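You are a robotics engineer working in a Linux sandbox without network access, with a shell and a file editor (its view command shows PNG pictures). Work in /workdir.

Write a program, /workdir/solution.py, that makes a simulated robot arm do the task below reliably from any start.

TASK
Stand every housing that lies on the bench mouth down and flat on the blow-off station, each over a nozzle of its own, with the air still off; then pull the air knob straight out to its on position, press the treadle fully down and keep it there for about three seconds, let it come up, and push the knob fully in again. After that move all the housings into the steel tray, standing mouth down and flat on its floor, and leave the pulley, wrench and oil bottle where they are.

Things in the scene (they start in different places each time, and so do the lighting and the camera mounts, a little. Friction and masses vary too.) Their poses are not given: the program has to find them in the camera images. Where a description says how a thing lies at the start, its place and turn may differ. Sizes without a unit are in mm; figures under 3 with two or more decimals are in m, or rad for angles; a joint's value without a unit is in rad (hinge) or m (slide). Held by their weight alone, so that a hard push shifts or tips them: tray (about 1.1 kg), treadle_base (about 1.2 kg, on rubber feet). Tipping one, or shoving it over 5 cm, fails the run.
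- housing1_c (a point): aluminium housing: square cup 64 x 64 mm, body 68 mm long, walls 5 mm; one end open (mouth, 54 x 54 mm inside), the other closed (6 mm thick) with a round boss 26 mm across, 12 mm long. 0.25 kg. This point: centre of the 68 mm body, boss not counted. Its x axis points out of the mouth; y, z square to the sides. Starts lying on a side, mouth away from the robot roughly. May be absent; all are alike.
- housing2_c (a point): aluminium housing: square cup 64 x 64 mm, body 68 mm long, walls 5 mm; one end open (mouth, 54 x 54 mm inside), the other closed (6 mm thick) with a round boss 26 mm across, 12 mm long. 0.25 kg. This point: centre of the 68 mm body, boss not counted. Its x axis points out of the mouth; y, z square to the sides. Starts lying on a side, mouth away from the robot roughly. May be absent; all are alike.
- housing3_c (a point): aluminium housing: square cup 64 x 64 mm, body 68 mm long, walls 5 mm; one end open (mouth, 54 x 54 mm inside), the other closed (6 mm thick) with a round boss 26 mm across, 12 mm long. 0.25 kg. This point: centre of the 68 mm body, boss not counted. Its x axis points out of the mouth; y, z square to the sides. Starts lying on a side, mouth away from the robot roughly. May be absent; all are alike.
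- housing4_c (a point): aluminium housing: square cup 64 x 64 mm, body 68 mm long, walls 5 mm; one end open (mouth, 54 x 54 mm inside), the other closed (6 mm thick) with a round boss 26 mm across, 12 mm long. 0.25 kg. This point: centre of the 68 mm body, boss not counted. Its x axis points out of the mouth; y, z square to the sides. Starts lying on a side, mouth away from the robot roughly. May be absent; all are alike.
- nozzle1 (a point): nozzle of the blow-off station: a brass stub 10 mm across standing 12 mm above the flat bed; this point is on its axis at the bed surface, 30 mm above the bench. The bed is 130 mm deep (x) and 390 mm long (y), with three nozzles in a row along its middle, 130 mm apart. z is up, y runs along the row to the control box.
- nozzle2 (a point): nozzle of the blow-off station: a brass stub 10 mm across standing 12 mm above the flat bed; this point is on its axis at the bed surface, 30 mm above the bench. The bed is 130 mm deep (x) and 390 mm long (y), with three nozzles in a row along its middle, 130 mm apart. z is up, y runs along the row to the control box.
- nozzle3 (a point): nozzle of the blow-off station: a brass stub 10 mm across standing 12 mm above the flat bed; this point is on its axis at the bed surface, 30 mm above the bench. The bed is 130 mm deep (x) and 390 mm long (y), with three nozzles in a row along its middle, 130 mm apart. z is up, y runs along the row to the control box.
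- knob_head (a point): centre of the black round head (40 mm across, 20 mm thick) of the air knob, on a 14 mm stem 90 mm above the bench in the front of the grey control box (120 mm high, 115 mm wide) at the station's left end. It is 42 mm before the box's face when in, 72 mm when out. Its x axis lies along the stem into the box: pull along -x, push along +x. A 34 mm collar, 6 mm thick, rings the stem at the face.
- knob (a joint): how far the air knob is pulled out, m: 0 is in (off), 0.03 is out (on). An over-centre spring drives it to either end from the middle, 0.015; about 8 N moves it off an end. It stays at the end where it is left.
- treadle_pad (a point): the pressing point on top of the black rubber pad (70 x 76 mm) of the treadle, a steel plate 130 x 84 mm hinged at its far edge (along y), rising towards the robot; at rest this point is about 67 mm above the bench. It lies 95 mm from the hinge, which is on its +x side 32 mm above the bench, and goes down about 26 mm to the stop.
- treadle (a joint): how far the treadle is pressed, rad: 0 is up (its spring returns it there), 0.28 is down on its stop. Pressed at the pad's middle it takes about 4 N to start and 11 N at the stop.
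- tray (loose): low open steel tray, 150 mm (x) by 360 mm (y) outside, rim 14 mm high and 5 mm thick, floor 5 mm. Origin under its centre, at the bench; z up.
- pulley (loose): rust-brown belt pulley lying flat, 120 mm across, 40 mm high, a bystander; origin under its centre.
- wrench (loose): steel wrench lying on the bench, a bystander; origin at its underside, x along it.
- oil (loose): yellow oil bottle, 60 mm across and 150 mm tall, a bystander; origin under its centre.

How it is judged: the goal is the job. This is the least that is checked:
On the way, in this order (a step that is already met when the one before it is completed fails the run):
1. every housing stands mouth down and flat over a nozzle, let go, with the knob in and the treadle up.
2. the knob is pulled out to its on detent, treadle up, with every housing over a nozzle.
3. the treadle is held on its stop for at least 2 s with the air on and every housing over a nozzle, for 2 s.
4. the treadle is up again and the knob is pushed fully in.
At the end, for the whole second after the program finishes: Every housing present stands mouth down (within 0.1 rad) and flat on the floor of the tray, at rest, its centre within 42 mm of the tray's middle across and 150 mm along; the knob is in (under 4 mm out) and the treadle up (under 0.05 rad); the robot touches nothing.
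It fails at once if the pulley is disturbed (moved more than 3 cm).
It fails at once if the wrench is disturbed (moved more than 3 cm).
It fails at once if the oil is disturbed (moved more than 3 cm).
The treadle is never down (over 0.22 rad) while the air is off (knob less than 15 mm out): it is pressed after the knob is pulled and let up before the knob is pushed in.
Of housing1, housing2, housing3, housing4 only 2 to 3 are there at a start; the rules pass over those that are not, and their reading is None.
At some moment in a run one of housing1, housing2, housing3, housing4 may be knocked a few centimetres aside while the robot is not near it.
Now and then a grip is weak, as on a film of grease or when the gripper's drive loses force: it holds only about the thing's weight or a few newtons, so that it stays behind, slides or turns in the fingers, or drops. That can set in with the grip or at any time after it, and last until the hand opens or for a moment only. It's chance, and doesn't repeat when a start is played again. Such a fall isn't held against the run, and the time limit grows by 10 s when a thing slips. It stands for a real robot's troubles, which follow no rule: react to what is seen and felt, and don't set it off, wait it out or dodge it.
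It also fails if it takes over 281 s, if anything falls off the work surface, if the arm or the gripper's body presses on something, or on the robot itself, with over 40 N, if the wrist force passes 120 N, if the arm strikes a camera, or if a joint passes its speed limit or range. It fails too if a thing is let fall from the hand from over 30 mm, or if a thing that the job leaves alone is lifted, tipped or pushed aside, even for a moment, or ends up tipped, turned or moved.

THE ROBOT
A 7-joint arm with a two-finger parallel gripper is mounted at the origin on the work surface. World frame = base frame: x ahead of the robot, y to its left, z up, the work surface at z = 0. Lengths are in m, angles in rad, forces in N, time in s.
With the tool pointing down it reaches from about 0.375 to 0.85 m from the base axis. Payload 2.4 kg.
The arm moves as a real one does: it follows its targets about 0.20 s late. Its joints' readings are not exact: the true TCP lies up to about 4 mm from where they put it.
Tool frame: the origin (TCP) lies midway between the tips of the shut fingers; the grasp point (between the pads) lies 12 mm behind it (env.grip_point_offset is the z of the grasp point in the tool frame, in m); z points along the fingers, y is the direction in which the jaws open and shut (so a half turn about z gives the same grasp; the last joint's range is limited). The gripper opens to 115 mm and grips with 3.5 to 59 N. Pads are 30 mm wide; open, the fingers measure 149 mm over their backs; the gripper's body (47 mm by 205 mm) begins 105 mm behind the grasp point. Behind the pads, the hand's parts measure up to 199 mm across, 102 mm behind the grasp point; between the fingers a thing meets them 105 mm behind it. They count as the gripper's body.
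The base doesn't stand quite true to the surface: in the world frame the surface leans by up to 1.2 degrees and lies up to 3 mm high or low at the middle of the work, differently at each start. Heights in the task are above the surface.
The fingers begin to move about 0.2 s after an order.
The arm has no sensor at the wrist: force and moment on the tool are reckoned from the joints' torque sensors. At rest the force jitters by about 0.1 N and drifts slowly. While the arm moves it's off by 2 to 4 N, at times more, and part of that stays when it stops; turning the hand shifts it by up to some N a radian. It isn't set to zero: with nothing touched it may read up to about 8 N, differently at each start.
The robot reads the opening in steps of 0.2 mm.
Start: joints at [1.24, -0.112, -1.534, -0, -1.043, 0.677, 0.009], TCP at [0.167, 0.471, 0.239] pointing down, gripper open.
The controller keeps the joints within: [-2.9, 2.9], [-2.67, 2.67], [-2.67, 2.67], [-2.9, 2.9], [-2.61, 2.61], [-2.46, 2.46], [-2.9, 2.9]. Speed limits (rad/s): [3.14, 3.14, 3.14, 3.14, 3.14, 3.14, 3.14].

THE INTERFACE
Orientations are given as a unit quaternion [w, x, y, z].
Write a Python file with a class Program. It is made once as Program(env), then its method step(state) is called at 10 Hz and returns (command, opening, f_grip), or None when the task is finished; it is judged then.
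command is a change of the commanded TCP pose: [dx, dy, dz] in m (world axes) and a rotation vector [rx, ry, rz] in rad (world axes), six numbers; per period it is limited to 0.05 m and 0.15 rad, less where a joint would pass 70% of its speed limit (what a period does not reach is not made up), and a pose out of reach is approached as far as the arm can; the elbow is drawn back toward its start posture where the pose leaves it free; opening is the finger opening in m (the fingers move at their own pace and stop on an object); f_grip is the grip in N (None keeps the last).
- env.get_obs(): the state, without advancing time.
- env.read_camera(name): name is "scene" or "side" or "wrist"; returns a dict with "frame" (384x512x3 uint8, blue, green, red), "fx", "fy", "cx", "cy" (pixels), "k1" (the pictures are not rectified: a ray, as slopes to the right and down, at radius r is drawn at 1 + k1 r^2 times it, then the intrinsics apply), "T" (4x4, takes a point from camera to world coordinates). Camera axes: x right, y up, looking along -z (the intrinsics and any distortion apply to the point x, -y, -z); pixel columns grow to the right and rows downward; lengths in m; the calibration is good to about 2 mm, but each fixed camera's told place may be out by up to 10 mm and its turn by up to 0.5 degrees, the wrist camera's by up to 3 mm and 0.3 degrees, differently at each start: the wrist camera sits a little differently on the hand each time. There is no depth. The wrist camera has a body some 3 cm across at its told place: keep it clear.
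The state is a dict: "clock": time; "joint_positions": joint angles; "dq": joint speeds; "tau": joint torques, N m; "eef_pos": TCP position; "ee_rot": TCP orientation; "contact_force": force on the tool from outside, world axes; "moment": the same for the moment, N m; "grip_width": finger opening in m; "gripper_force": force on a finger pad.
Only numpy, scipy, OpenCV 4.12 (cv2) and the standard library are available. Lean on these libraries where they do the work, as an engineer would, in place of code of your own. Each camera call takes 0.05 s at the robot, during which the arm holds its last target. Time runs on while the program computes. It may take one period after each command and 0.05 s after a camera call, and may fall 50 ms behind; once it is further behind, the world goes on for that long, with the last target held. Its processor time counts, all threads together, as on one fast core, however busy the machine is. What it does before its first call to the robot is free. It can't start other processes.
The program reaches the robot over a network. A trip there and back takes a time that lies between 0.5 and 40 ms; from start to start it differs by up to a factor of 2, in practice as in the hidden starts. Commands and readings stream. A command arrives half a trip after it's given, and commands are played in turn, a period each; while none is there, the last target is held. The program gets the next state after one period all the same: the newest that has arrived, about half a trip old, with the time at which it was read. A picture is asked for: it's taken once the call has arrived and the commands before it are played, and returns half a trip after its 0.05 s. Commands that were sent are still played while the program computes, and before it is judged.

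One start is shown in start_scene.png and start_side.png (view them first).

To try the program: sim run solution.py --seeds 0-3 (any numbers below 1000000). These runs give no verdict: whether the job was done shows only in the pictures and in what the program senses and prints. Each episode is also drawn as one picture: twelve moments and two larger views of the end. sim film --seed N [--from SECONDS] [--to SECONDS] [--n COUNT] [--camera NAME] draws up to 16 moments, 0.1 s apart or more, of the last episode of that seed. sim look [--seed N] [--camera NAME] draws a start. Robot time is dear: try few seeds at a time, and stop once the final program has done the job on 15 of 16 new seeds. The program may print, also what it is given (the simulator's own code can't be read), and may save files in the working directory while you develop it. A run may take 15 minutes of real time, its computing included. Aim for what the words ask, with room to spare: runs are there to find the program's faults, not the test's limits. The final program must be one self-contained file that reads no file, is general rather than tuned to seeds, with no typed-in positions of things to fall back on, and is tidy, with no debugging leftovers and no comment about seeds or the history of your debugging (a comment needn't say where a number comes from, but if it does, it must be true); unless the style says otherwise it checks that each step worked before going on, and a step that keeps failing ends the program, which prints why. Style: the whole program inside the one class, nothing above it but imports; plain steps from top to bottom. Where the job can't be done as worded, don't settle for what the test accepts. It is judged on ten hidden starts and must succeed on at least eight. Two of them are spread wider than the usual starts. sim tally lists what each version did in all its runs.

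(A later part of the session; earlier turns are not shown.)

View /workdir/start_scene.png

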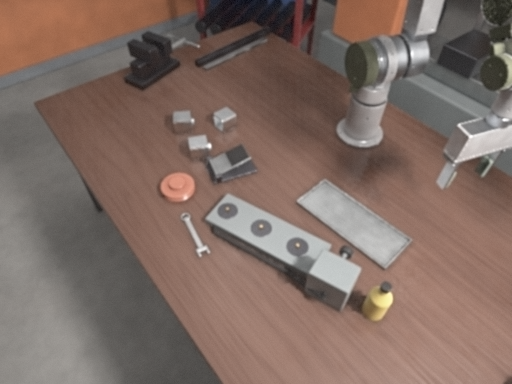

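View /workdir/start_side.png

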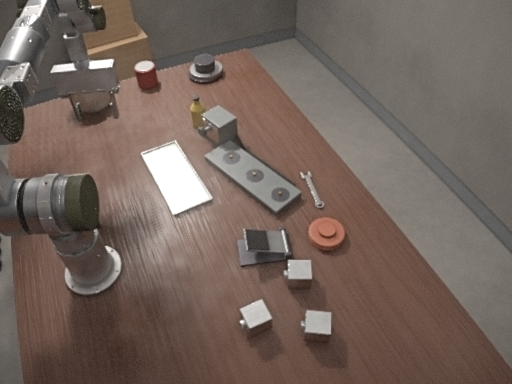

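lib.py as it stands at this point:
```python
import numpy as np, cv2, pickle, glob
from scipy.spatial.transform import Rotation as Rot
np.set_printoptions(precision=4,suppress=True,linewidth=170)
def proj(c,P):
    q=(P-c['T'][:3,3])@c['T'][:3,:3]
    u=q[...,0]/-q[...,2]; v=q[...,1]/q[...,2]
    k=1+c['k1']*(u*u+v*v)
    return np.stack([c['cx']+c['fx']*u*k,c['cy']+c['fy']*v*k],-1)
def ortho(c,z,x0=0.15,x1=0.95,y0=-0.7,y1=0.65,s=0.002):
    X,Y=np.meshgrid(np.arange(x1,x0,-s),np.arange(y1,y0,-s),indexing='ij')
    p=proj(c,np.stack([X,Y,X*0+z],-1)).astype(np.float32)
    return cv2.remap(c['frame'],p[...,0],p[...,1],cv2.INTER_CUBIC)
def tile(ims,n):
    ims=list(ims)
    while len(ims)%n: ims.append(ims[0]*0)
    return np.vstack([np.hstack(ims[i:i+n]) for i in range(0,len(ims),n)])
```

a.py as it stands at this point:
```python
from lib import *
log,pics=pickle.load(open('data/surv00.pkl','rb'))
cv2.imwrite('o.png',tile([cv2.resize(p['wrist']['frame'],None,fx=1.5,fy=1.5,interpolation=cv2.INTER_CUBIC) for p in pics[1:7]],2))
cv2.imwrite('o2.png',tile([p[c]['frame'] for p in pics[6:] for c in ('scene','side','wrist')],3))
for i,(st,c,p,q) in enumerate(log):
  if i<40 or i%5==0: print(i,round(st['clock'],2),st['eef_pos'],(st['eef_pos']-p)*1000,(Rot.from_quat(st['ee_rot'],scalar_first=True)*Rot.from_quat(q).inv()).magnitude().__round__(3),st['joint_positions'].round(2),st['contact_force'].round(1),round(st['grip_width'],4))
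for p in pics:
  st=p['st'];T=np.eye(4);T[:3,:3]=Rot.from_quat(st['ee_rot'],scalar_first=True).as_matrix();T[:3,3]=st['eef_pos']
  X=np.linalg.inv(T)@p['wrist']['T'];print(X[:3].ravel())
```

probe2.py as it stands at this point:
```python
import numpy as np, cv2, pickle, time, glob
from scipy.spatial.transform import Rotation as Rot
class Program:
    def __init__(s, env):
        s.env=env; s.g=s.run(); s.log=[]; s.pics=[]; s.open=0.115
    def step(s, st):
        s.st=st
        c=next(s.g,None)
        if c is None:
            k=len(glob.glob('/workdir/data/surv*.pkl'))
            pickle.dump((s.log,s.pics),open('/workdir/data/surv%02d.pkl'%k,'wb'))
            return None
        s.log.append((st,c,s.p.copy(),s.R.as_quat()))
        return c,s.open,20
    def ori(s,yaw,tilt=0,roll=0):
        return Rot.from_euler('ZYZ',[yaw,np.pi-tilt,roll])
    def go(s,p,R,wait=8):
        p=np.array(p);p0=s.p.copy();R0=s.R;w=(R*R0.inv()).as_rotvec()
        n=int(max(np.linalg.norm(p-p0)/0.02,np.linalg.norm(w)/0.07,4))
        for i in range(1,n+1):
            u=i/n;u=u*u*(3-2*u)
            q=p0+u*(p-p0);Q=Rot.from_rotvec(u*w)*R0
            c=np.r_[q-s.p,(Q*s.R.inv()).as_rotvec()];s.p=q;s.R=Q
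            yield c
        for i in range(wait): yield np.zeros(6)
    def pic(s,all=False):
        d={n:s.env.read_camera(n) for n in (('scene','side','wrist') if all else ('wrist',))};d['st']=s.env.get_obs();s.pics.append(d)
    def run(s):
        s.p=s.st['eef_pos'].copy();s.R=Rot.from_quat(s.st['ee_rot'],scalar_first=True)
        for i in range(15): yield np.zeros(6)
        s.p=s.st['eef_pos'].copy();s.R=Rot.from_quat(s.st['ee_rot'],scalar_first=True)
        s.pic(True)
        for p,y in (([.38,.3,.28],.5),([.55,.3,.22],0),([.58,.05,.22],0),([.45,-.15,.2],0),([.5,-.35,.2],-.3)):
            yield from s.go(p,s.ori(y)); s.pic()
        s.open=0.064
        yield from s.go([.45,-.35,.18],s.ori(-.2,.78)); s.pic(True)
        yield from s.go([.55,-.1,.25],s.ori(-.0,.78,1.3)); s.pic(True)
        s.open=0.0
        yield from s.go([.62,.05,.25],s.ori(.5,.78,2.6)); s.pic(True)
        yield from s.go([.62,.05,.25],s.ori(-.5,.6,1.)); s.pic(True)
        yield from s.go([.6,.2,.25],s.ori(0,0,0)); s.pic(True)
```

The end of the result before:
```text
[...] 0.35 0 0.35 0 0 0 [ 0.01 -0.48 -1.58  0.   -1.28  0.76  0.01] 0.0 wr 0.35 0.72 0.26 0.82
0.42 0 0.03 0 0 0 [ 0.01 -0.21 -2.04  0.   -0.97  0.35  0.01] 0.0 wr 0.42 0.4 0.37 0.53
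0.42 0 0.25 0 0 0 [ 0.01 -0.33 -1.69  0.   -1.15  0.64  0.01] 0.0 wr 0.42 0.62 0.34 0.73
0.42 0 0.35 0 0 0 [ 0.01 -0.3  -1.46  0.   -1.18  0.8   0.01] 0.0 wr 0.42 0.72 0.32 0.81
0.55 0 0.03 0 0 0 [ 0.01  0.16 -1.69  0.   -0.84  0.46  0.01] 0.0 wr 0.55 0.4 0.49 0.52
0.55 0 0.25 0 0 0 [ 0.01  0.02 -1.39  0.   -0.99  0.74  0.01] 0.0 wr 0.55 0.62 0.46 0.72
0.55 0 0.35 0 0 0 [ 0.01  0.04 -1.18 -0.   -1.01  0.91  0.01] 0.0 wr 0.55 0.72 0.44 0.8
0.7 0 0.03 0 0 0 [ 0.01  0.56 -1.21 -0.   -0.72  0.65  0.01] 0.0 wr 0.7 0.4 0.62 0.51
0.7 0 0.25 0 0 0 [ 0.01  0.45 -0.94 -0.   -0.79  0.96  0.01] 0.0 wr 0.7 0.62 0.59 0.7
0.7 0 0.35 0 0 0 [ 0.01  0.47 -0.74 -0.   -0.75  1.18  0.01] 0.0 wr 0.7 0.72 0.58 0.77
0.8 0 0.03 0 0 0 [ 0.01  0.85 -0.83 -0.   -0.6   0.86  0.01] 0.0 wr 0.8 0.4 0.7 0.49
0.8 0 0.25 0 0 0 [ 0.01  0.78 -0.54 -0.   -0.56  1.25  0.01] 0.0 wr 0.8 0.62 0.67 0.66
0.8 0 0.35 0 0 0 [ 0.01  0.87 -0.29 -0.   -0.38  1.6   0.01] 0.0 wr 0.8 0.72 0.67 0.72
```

```bash
cd /workdir; python3 - <<'E'
s=open('probe2.py').read()
s=s[:s.index("    def run(s)")].replace('surv','scan')+'''    def run(s):
        s.p=np.array([.167,.471,.239]);s.R=Rot.from_quat(s.st['ee_rot'],scalar_first=True)
        for az in (.75,.375,0,-.375,-.75):
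            yield from s.go([.5*np.cos(az),.5*np.sin(az),.30],s.ori(az,.2),wait=5); s.pic(az==.75)
'''
open('probe3.py','w').write(s)
E
sim run probe3.py --seeds 1-3 ; sim run probe3.py --seeds 10-16|grep ran; cat > a.py <<'E'
from lib import *
ims=[]
for f in sorted(glob.glob('data/scan*.pkl')):
  log,pics=pickle.load(open(f,'rb'));ims+=[cv2.resize(p['wrist']['frame'],None,fx=.75,fy=.75,interpolation=cv2.INTER_AREA) for p in pics]
cv2.imwrite('o.png',tile(ims[:25],5));cv2.imwrite('o2.png',tile(ims[25:],5))
E
python3 a.py
```

View /workdir/o.png

View /workdir/o2.png

```text
seed 1: ran (9.17 s)
  peaks (forces smoothed over 0.04 s; joint_speed as a share of its limit): {'wrist_N': 2.0, 'joint_speed': 0.19}
seed 2: ran (9.18 s)
  peaks (forces smoothed over 0.04 s; joint_speed as a share of its limit): {'wrist_N': 1.97, 'joint_speed': 0.19}
seed 3: ran (9.17 s)
  peaks (forces smoothed over 0.04 s; joint_speed as a share of its limit): {'wrist_N': 1.34, 'joint_speed': 0.19}
seed 1 drawn, picture: /workdir/pics/film_20_1.png
seed 2 drawn, picture: /workdir/pics/film_20_2.png
seed 3 drawn, picture: /workdir/pics/film_20_3.png
3 run
seed 10: ran (9.19 s)
seed 11: ran (9.26 s)
seed 12: ran (9.21 s)
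seed 13: ran (9.24 s)
seed 14: ran (9.2 s)
seed 15: ran (9.17 s)
seed 16: ran (9.26 s)
```

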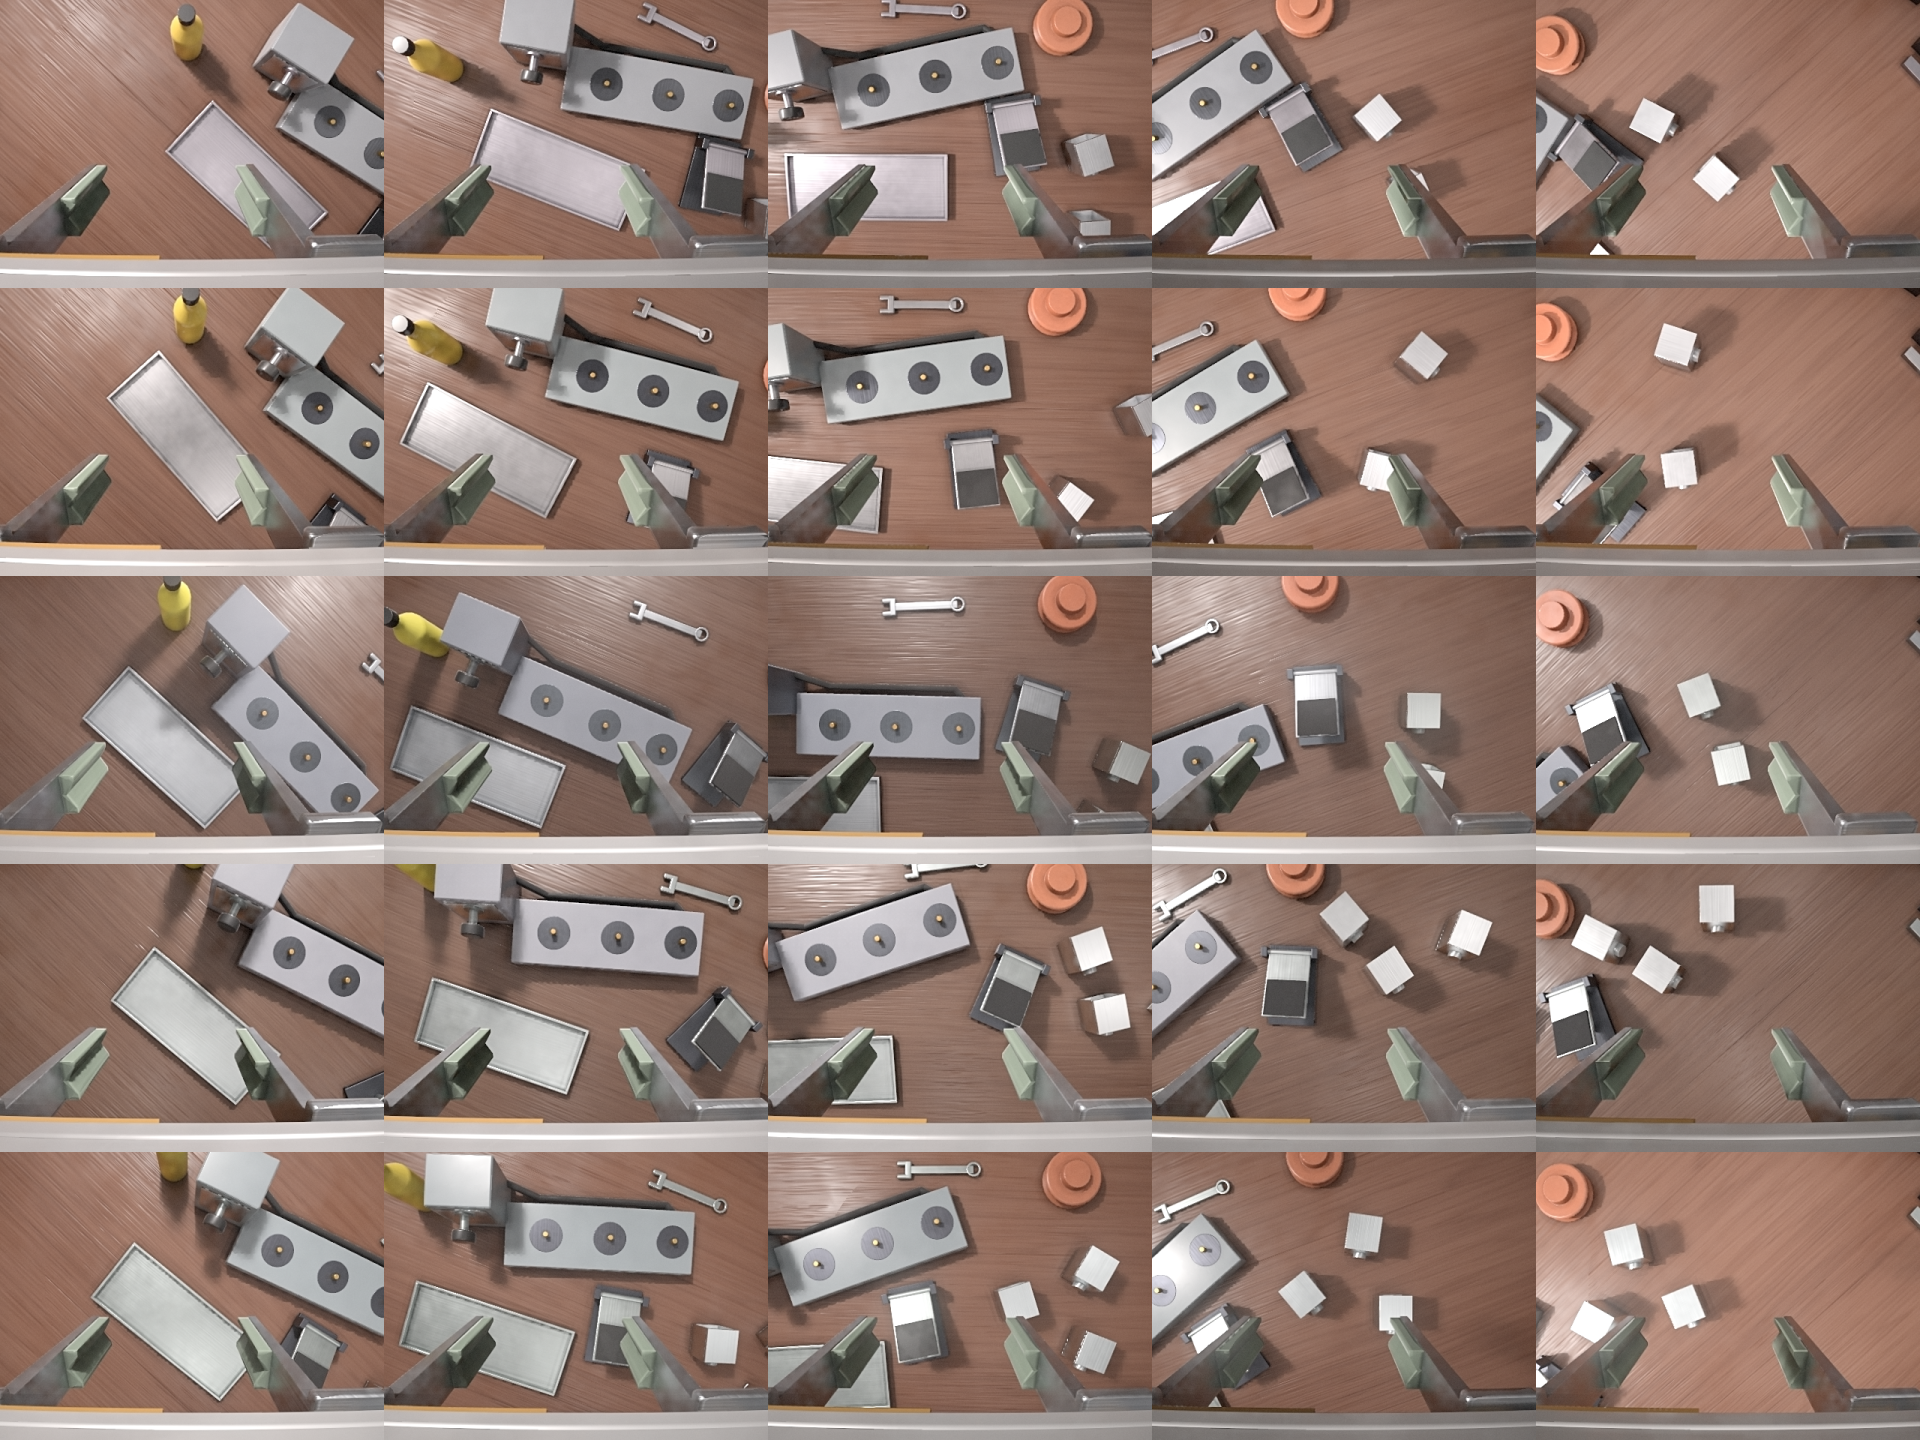

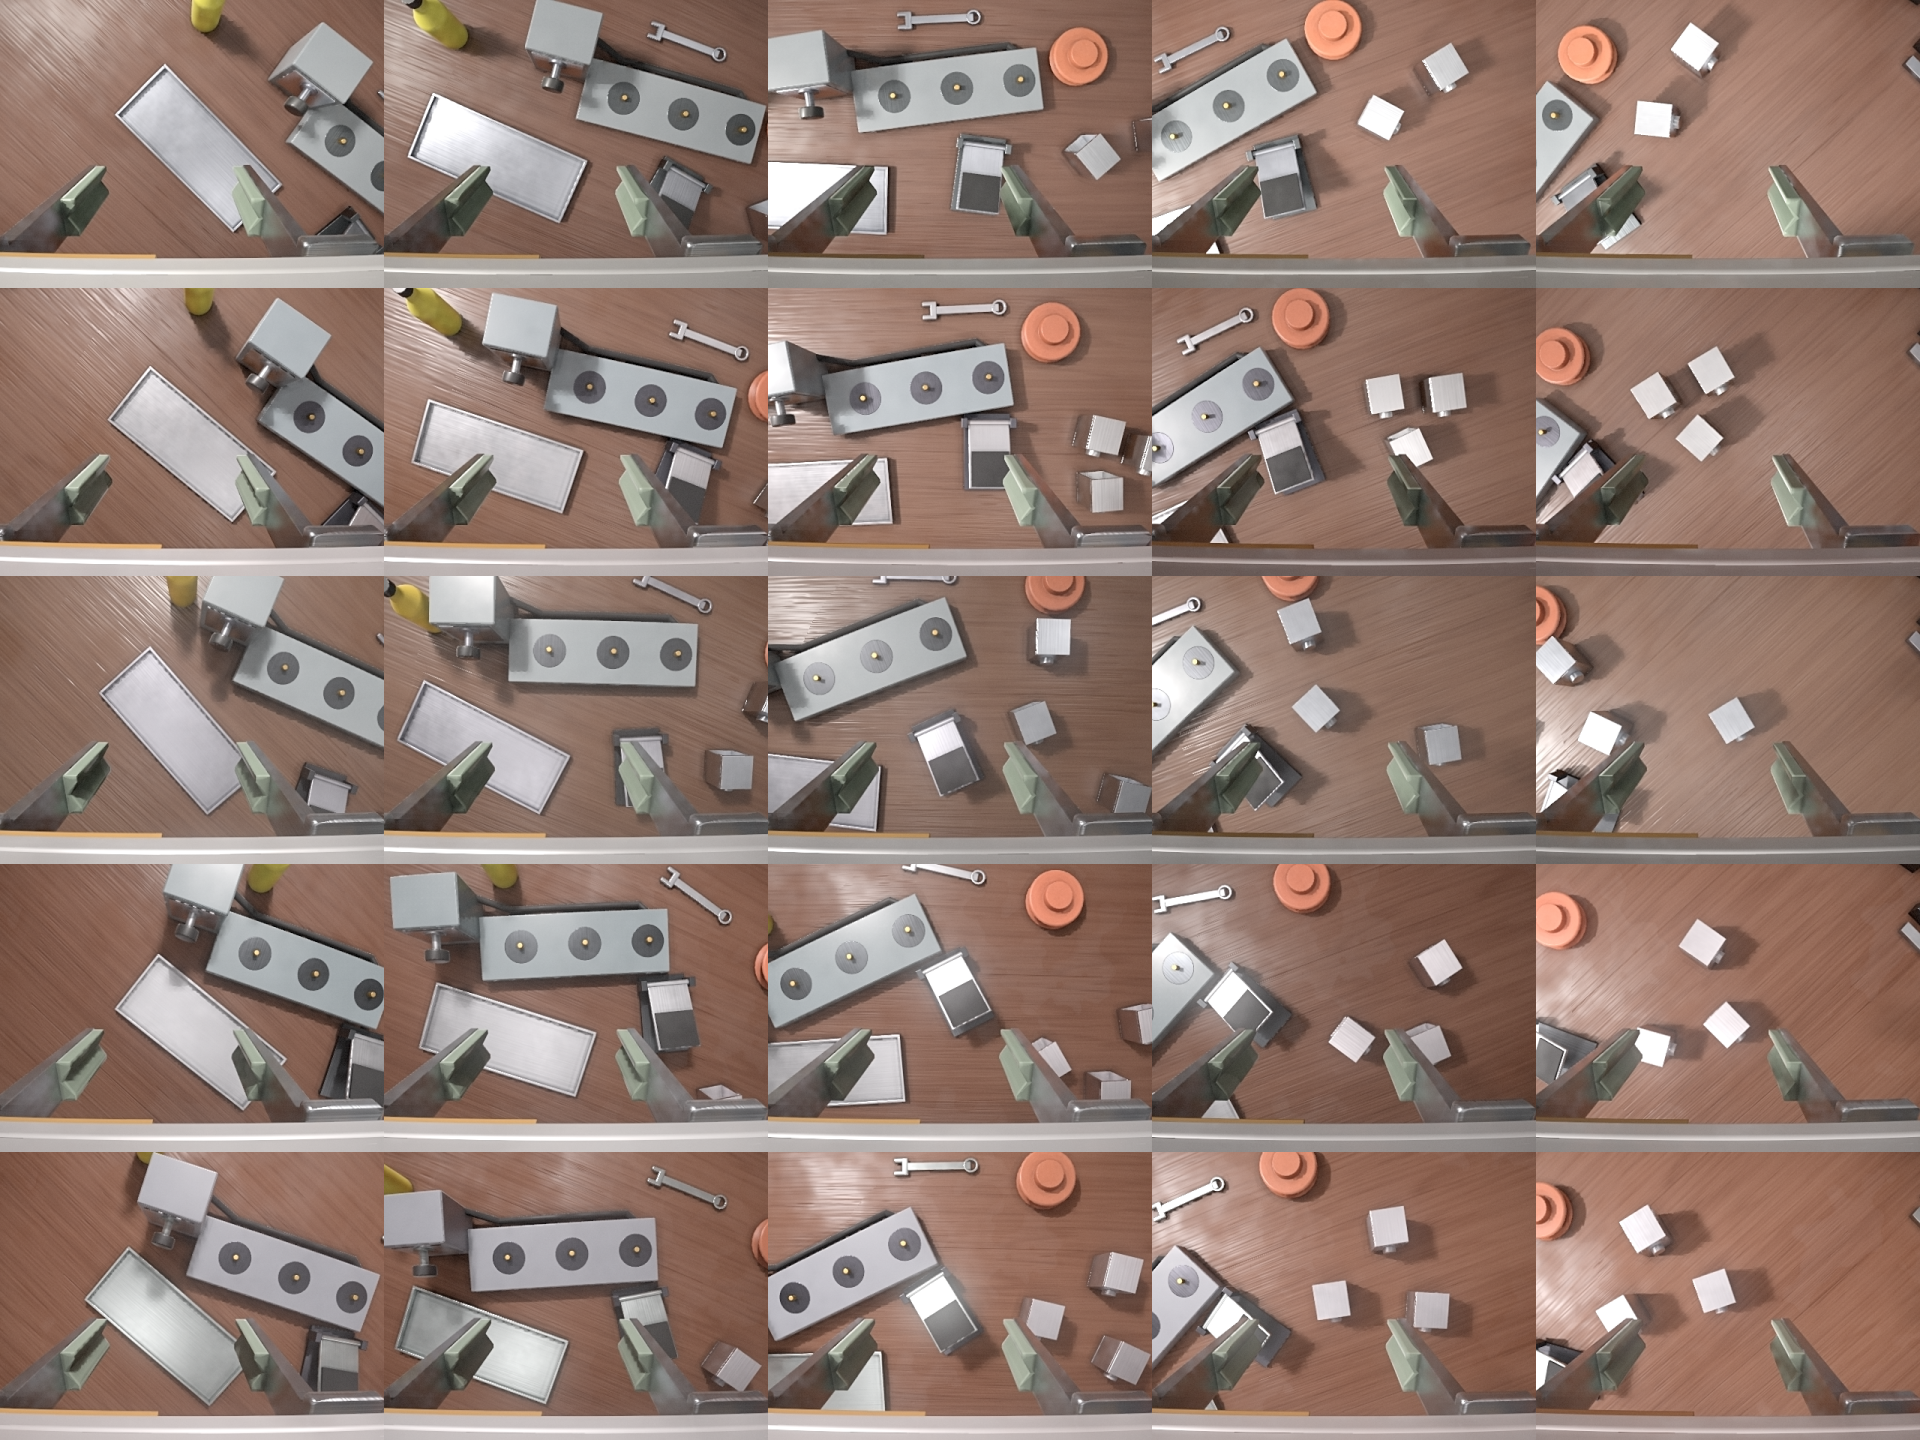

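```bash
cd /workdir; cat > vis.py <<'E'
import cv2
import numpy as np
from scipy.spatial.transform import Rotation


class Program:
    # ------------------------------------------------------------------ geometry

    @staticmethod
    def pose(position=(0, 0, 0), turn=(0, 0, 0)):
        """4x4 pose from a position and a rotation vector."""
        pose = np.eye(4)
        pose[:3, :3] = cv2.Rodrigues(np.array(turn, float))[0]
        pose[:3, 3] = position
        return pose

    @staticmethod
    def apply(pose, points):
        return np.asarray(points) @ pose[:3, :3].T + pose[:3, 3]

    @staticmethod
    def lattice(xs, ys, zs):
        return np.stack(np.meshgrid(xs, ys, zs, indexing="ij"), -1).reshape(-1, 3)

    # An edge model is an array of samples, each five vectors: its place, its tangent, the
    # normals of the two faces that meet there, and (1, 1, 1) if it shows only in silhouette.

    @staticmethod
    def line(a, b, face1, face2, silhouette=0, spacing=0.005):
        a, b = np.array(a, float), np.array(b, float)
        length = np.linalg.norm(b - a)
        count = max(2, round(length / spacing))
        return np.array([[a + (b - a) * (i + 0.5) / count, (b - a) / length, face1, face2, [silhouette] * 3]
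                         for i in range(count)])

    def rectangle(self, x0, x1, y0, y1, z, spacing=0.005):
        corners = [(x0, y0, z), (x1, y0, z), (x1, y1, z), (x0, y1, z)]
        return np.vstack([self.line(corners[i - 1], corners[i], (0, 0, 1), (0, 0, 1), 0, spacing) for i in range(4)])

    def cuboid(self, half):
        edges = []
        for axis in range(3):
            along, u, v = np.roll(np.eye(3), -axis, 0)
            for face1, face2 in ((u, v), (u, -v), (-u, v), (-u, -v)):
                middle = (face1 + face2) * half
                edges.append(self.line(middle - along * half, middle + along * half, face1, face2))
        return np.vstack(edges)

    @staticmethod
    def circle(centre, radius, up=1, count=24):
        """The rim of a cylinder's end that faces +z (up = 1) or -z (up = -1)."""
        angles = np.arange(count) * 2 * np.pi / count
        return np.array([[np.add(centre, (radius * c, radius * s, 0)), (-s, c, 0), (0, 0, up), (c, s, 0), (0, 0, 0)]
                         for c, s in zip(np.cos(angles), np.sin(angles))])

    def barrel(self, radius, z0, z1):
        """The outline of a cylinder's wall, from whichever side it is seen."""
        ring = self.circle((0, 0, 0), 1)[:, 0]
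        return np.vstack([self.line(n * radius + (0, 0, z0), n * radius + (0, 0, z1),
                                    n + ring[i - 1], n + ring[(i + 1) % len(ring)], 1, 0.003)
                          for i, n in enumerate(ring)])

    @staticmethod
    def placed(model, pose):
        model = model.copy()
        model[:, :4] = model[:, :4] @ pose[:3, :3].T
        model[:, 0] += pose[:3, 3]
        return model

    # ------------------------------------------------------------------ vision

    @staticmethod
    def project(view, points):
        """Pixels of world points; what is behind the camera or far off its axis lands outside the picture."""
        local = (points - view["T"][:3, 3]) @ view["T"][:3, :3]
        slope = np.clip(local[..., :2] * (1, -1) / np.maximum(-local[..., 2:], 1e-6), -1.5, 1.5)
        slope *= 1 + view["k1"] * (slope ** 2).sum(-1, keepdims=True)
        return (slope * (view["fx"], view["fy"]) + (view["cx"], view["cy"])).astype(np.float32)

    @staticmethod
    def sample(image, pixels):
        return cv2.remap(image, pixels, None, cv2.INTER_LINEAR)

    def prepare(self, view, hand, width):
        """Add to a wrist picture its brightness and redness, their gradients, and where the hand isn't."""
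        blue, green, red = cv2.split(np.log(cv2.GaussianBlur(view["frame"].astype(np.float32), (0, 0), 0.8) + 25))
        view["tone"] = cv2.merge([(blue + green + red) / 3, 2 * red - green - blue])
        view["gradient"] = np.dstack([cv2.Sobel(view["tone"], -1, dx, 1 - dx, scale=1 / 8) for dx in (1, 0)])
        view["free"] = np.ones(red.shape, np.float32)
        parts = [self.lattice((-0.026, 0.026), (-0.105, 0.105), (-0.15, -0.114))]
        for side in (-1, 1):
            parts.append(self.lattice((-0.017, 0.017), side * (width / 2 + np.array([-0.002, 0.018])), (-0.115, 0.002)))
            parts.append(self.lattice((-0.019, 0.019), side * (width / 2 + np.array([0.003, 0.044])), (-0.115, -0.1)))
        for part in parts:
            outline = cv2.convexHull(self.project(view, self.apply(hand, part)))
            cv2.fillConvexPoly(view["free"], outline.astype(np.int32), 0)
        view["free"] = cv2.erode(view["free"], np.ones((7, 7)), borderValue=0)
        view["hand"] = hand
        return view

    def from_above(self, view, key, xs, ys, height):
        """A picture's layer redrawn on a level grid, rows along x."""
        return self.sample(view[key], self.project(view, self.lattice(xs, ys, [height])).reshape(len(xs), len(ys), 3 - 1))

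    def propose(self, outline, views, area, yaws, count):
        """Level poses at which a flat outline best matches the edges in the views, best first."""
        cell, height = 0.003, outline[0, 0, 2]
        xs, ys = np.arange(area[0], area[1], cell), np.arange(area[2], area[3], cell)
        field, seen = np.zeros((len(xs), len(ys), 2), np.float32), 0
        for view in views:
            pixels = self.project(view, self.lattice(xs, ys, [height])).reshape(len(xs), len(ys), 2)
            tone, free = self.sample(view["tone"], pixels), cv2.erode(self.sample(view["free"], pixels), None)
            gx, gy = (cv2.Sobel(tone, -1, 1 - dx, dx, scale=1 / 8) for dx in (0, 1))
            weight = free / ((gx * gx + gy * gy).sum(2) + 0.06 ** 2)
            field += np.dstack([(gx * gx - gy * gy).sum(2) * weight, (2 * gx * gy).sum(2) * weight])
            seen = seen + free
        field = cv2.GaussianBlur(field / (seen[..., None] + 0.3), (0, 0), 0.8)
        half = int(np.linalg.norm(outline[:, 0, :2], axis=1).max() / cell) + 1
        scores = []
        for yaw in yaws:
            turned = self.placed(outline, self.pose(turn=(0, 0, yaw)))
            tx, ty = turned[:, 1, :2].T
            template = np.zeros((2 * half + 1, 2 * half + 1, 2), np.float32)
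            template[tuple(np.round(turned[:, 0, :2].T / cell).astype(int) + half)] = np.c_[ty * ty - tx * tx, -2 * tx * ty]
            padded = cv2.copyMakeBorder(field, half, half, half, half, cv2.BORDER_CONSTANT)
            scores.append(cv2.matchTemplate(padded, template, cv2.TM_CCORR))
        best, which = np.max(scores, 0), np.argmax(scores, 0)
        poses = []
        for _ in range(count):
            i, j = np.unravel_index(best.argmax(), best.shape)
            poses.append(self.pose((xs[i], ys[j], 0), (0, 0, yaws[which[i, j]])))
            cv2.circle(best, (int(j), int(i)), 10, -1e9, -1)
        return poses

    def measure(self, thing, pose, views, shifts):
        """For each visible edge sample: its place, the way across it, and the edge strength at each shift."""
        model, solid = thing
        world = self.placed(model, pose)
        found = []
        for view in views:
            ray = self.apply(np.linalg.inv(pose), view["T"][:3, 3]) - model[:, 0]
            facing = np.einsum("ijk,ik->ij", model[:, 2:4], ray) > 0
            shows = np.where(model[:, 4, 0] > 0, facing[:, 0] ^ facing[:, 1], facing.any(1))
            if solid is not None:
                crossings = (np.array(solid)[:, None] - model[:, 0]) / (ray + 1e-9)
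                shows &= np.maximum(crossings.min(0).max(1), 0) > crossings.max(0).min(1)
            pixels = self.project(view, world[:, 0])
            shows &= self.sample(view["free"], pixels[None])[0] > 0.99
            if not shows.any():
                continue
            points, tangents = world[shows, 0], world[shows, 1]
            across = np.cross(tangents, view["T"][:3, 3] - points)
            across /= np.linalg.norm(across, axis=1, keepdims=True)
            along = self.project(view, points + 0.001 * tangents) - pixels[shows]
            tx, ty = (along / (np.linalg.norm(along, axis=1, keepdims=True) + 1e-9)).T[..., None, None]
            probes = self.project(view, points[:, None] + shifts[:, None] * across[:, None])
            gradient = self.sample(view["gradient"], probes)
            gx, gy = gradient[..., :2], gradient[..., 2:]
            strength = np.linalg.norm(gx * ty - gy * tx, axis=2) - 2 * np.linalg.norm(gx * tx + gy * ty, axis=2)
            found.append(np.hstack([points, across, np.maximum(strength, 0) * self.sample(view["free"], probes)]))
        found = np.vstack(found) if found else np.zeros((0, 6 + len(shifts)))
        return found[:, :3], found[:, 3:6], found[:, 6:]

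    def refine(self, thing, pose, views, slack, reaches=(0.009, 0.006, 0.004, 0.003, 0.002)):
        """Draw a pose onto the edges; slack is how far it may be out, along and about its own axes."""
        moved, stiffness = np.zeros(6), 0.003 / np.array(slack)
        for reach in reaches:
            shifts = np.linspace(-reach, reach, 17)
            points, across, strength = self.measure(thing, pose, views, shifts)
            best = (np.sqrt(strength) * (1 - 0.4 * (shifts / reach) ** 2)).argmax(1)
            peak, miss = strength[np.arange(len(best)), best], shifts[best]
            trust = peak / (peak + 0.03) * (np.abs(miss) < reach)
            jacobian = np.hstack([across @ pose[:3, :3], np.cross(points - pose[:3, 3], across) @ pose[:3, :3]])
            weight = trust
            for _ in range(4):
                change = np.linalg.solve(jacobian.T * weight @ jacobian + np.diag(stiffness ** 2),
                                         jacobian.T @ (weight * miss) - stiffness ** 2 * moved)
                weight = trust / (1 + ((miss - jacobian @ change) / (0.25 * reach)) ** 2)
            moved += change
            pose = pose @ self.pose(change[:3], change[3:])
        return pose

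    def support(self, thing, pose, views):
        """How well each visible edge sample is borne out by the views, from 0 to 1."""
        strength = self.measure(thing, pose, views, np.linspace(-0.001, 0.001, 3))[2].max(1)
        return strength ** 2 / (strength ** 2 + 0.025 ** 2)
E
cat >> lib.py <<'E'
def hand_of(st):
    T=np.eye(4);T[:3,:3]=Rot.from_quat(st['ee_rot'],scalar_first=True).as_matrix();T[:3,3]=st['eef_pos'];return T
def load(P,f):
    log,pics=pickle.load(open(f,'rb'))
    return [P.prepare(p['wrist'],hand_of(p['st']),p['st']['grip_width']) for p in pics]
def draw(P,views,items,s=2):
    out=[]
    for v in views:
        im=cv2.resize((v['frame']*(0.7+0.3*v['free'][...,None])).astype(np.uint8),None,fx=s,fy=s,interpolation=cv2.INTER_CUBIC)
        for th,pose in items:
            pts=P.measure(th,pose,[v],np.zeros(1))[0]
            for u in P.project(v,pts): cv2.circle(im,tuple(np.round((u+.5)*s-.5).astype(int).tolist()),1,(0,255,0),-1)
        out.append(im)
    return out
def local(P,v,pose,z,xr,yr,s=.0005):
    xs=np.arange(xr[1],xr[0],-s);ys=np.arange(yr[1],yr[0],-s)
    px=P.project(v,P.apply(pose,P.lattice(xs,ys,[z]))).reshape(len(xs),len(ys),2)
    im=cv2.remap(v['frame'],px,None,cv2.INTER_CUBIC)
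    for x in np.arange(-.4,.4,.01):
        for y in np.arange(-.4,.4,.01):
            big=round(x*100)%5==0 and round(y*100)%5==0
            cv2.circle(im,(round((yr[1]-y)/s),round((xr[1]-x)/s)),2 if big else 0,(0,0,255) if big else (0,255,0),-1)
    return im
E
cat > t1.py <<'E'
from lib import *
from vis import Program
import time
P=Program()
bed=np.vstack([P.rectangle(-.065,.065,-.195,.195,.03,.008)]+[P.circle((0,y,.03),.033) for y in (-.13,0,.13)])
noz=np.vstack([P.circle((0,y,.042),.005,count=8) for y in (-.13,0,.13)])
tray=P.rectangle(-.075,.075,-.18,.18,.014,.008)
pad=P.rectangle(-.034,.034,-.038,.038,.067)
A=(.2,.95,-.7,.6)
ims=[];ims2=[]
for f in sorted(glob.glob('data/scan*.pkl')):
    V=load(P,f);t=time.time()
    s=P.propose(bed,V,A,np.arange(-1.57,1.57,.04),1)[0];s=P.refine((np.vstack([bed,noz]),None),s,V,[.02,.02,.01,.02,.02,.1])
    tr=P.propose(tray,V,A,np.arange(-1.57,1.57,.04),1)[0];tr=P.refine((tray,None),tr,V,[.02,.02,.01,.02,.02,.1])
    c=P.propose(pad,V,A,np.arange(-1.57,1.57,.1),6)
    print(f,round(time.time()-t,2),s[:3,3],Rot.from_matrix(s[:3,:3]).as_euler('xyz'),P.support((bed,None),s,V).mean().round(2),tr[:3,3],Rot.from_matrix(tr[:3,:3]).as_euler('xyz'),P.support((tray,None),tr,V).mean().round(2))
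    ims+=draw(P,V[1:4],[((bed,None),s),((tray,None),tr)]+[((pad,None),x) for x in c],1)
    if f[-6:-4] in('00','02','06'): ims2+=[local(P,V[i],s,z,(-.11,.11),(.13,.35)) for z in (.12,.09) for i in (0,1)]
cv2.imwrite('o.png',tile(ims[:12],3));cv2.imwrite('o2.png',tile(ims2,4))
E
python3 t1.py
```

View /workdir/o.png

View /workdir/o2.png

```text
data/scan00.pkl 13.89 [ 0.6196 -0.0247 -0.0059] [ 0.0019 -0.0012  1.4072] 0.09 [ 0.6639 -0.0407  0.0009] [-0.0017 -0.0001 -1.5758] 0.05
data/scan01.pkl 13.87 [ 0.5802 -0.0104 -0.0093] [0.0008 0.0008 1.5301] 0.06 [ 0.6498 -0.0158  0.0005] [-0.0006 -0.0007  1.4743] 0.01
data/scan02.pkl 13.53 [ 0.5791  0.1049 -0.0015] [ 0.0011  0.0001 -1.5445] 0.07 [ 0.6942  0.1558 -0.0012] [ 0.0002 -0.0005  1.5234] 0.02
data/scan03.pkl 14.38 [ 0.5835  0.2125 -0.0016] [0.0006 0.001  1.4755] 0.05 [ 0.4331  0.3117 -0.002 ] [0.001  0.0003 1.4447] 0.03
data/scan04.pkl 13.5 [0.6738 0.1028 0.0035] [ 0.0042 -0.0009  1.2921] 0.07 [ 0.6578  0.1541 -0.0018] [-0.0009 -0.0004  1.4797] 0.03
data/scan05.pkl 13.88 [ 0.6927  0.0404 -0.0007] [-0.0002  0.0003  1.5372] 0.05 [ 0.658   0.0444 -0.0011] [ 0.0004  0.0008 -1.5158] 0.05
data/scan06.pkl 13.6 [ 0.6887 -0.0164  0.0026] [ 0.001  -0.0007 -1.5409] 0.03 [ 0.6159  0.1161 -0.0082] [-0.0036  0.0014 -1.5672] 0.08
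data/scan07.pkl 14.5 [ 0.7547 -0.1547 -0.0003] [ 0.0009  0.0001 -0.1207] 0.06 [ 0.6621  0.0434 -0.0017] [-0.0005  0.0002  1.0965] 0.03
data/scan08.pkl 14.28 [0.5811 0.256  0.0038] [-0.0017 -0.0003  1.4673] 0.05 [0.5783 0.2737 0.0014] [ 0.0001 -0.      1.4245] 0.03
data/scan09.pkl 13.0 [ 0.5139  0.0265 -0.004 ] [ 0.0059  0.001  -0.8296] 0.19 [0.5742 0.2059 0.0017] [-0.0039  0.0031  0.5438] 0.45
```

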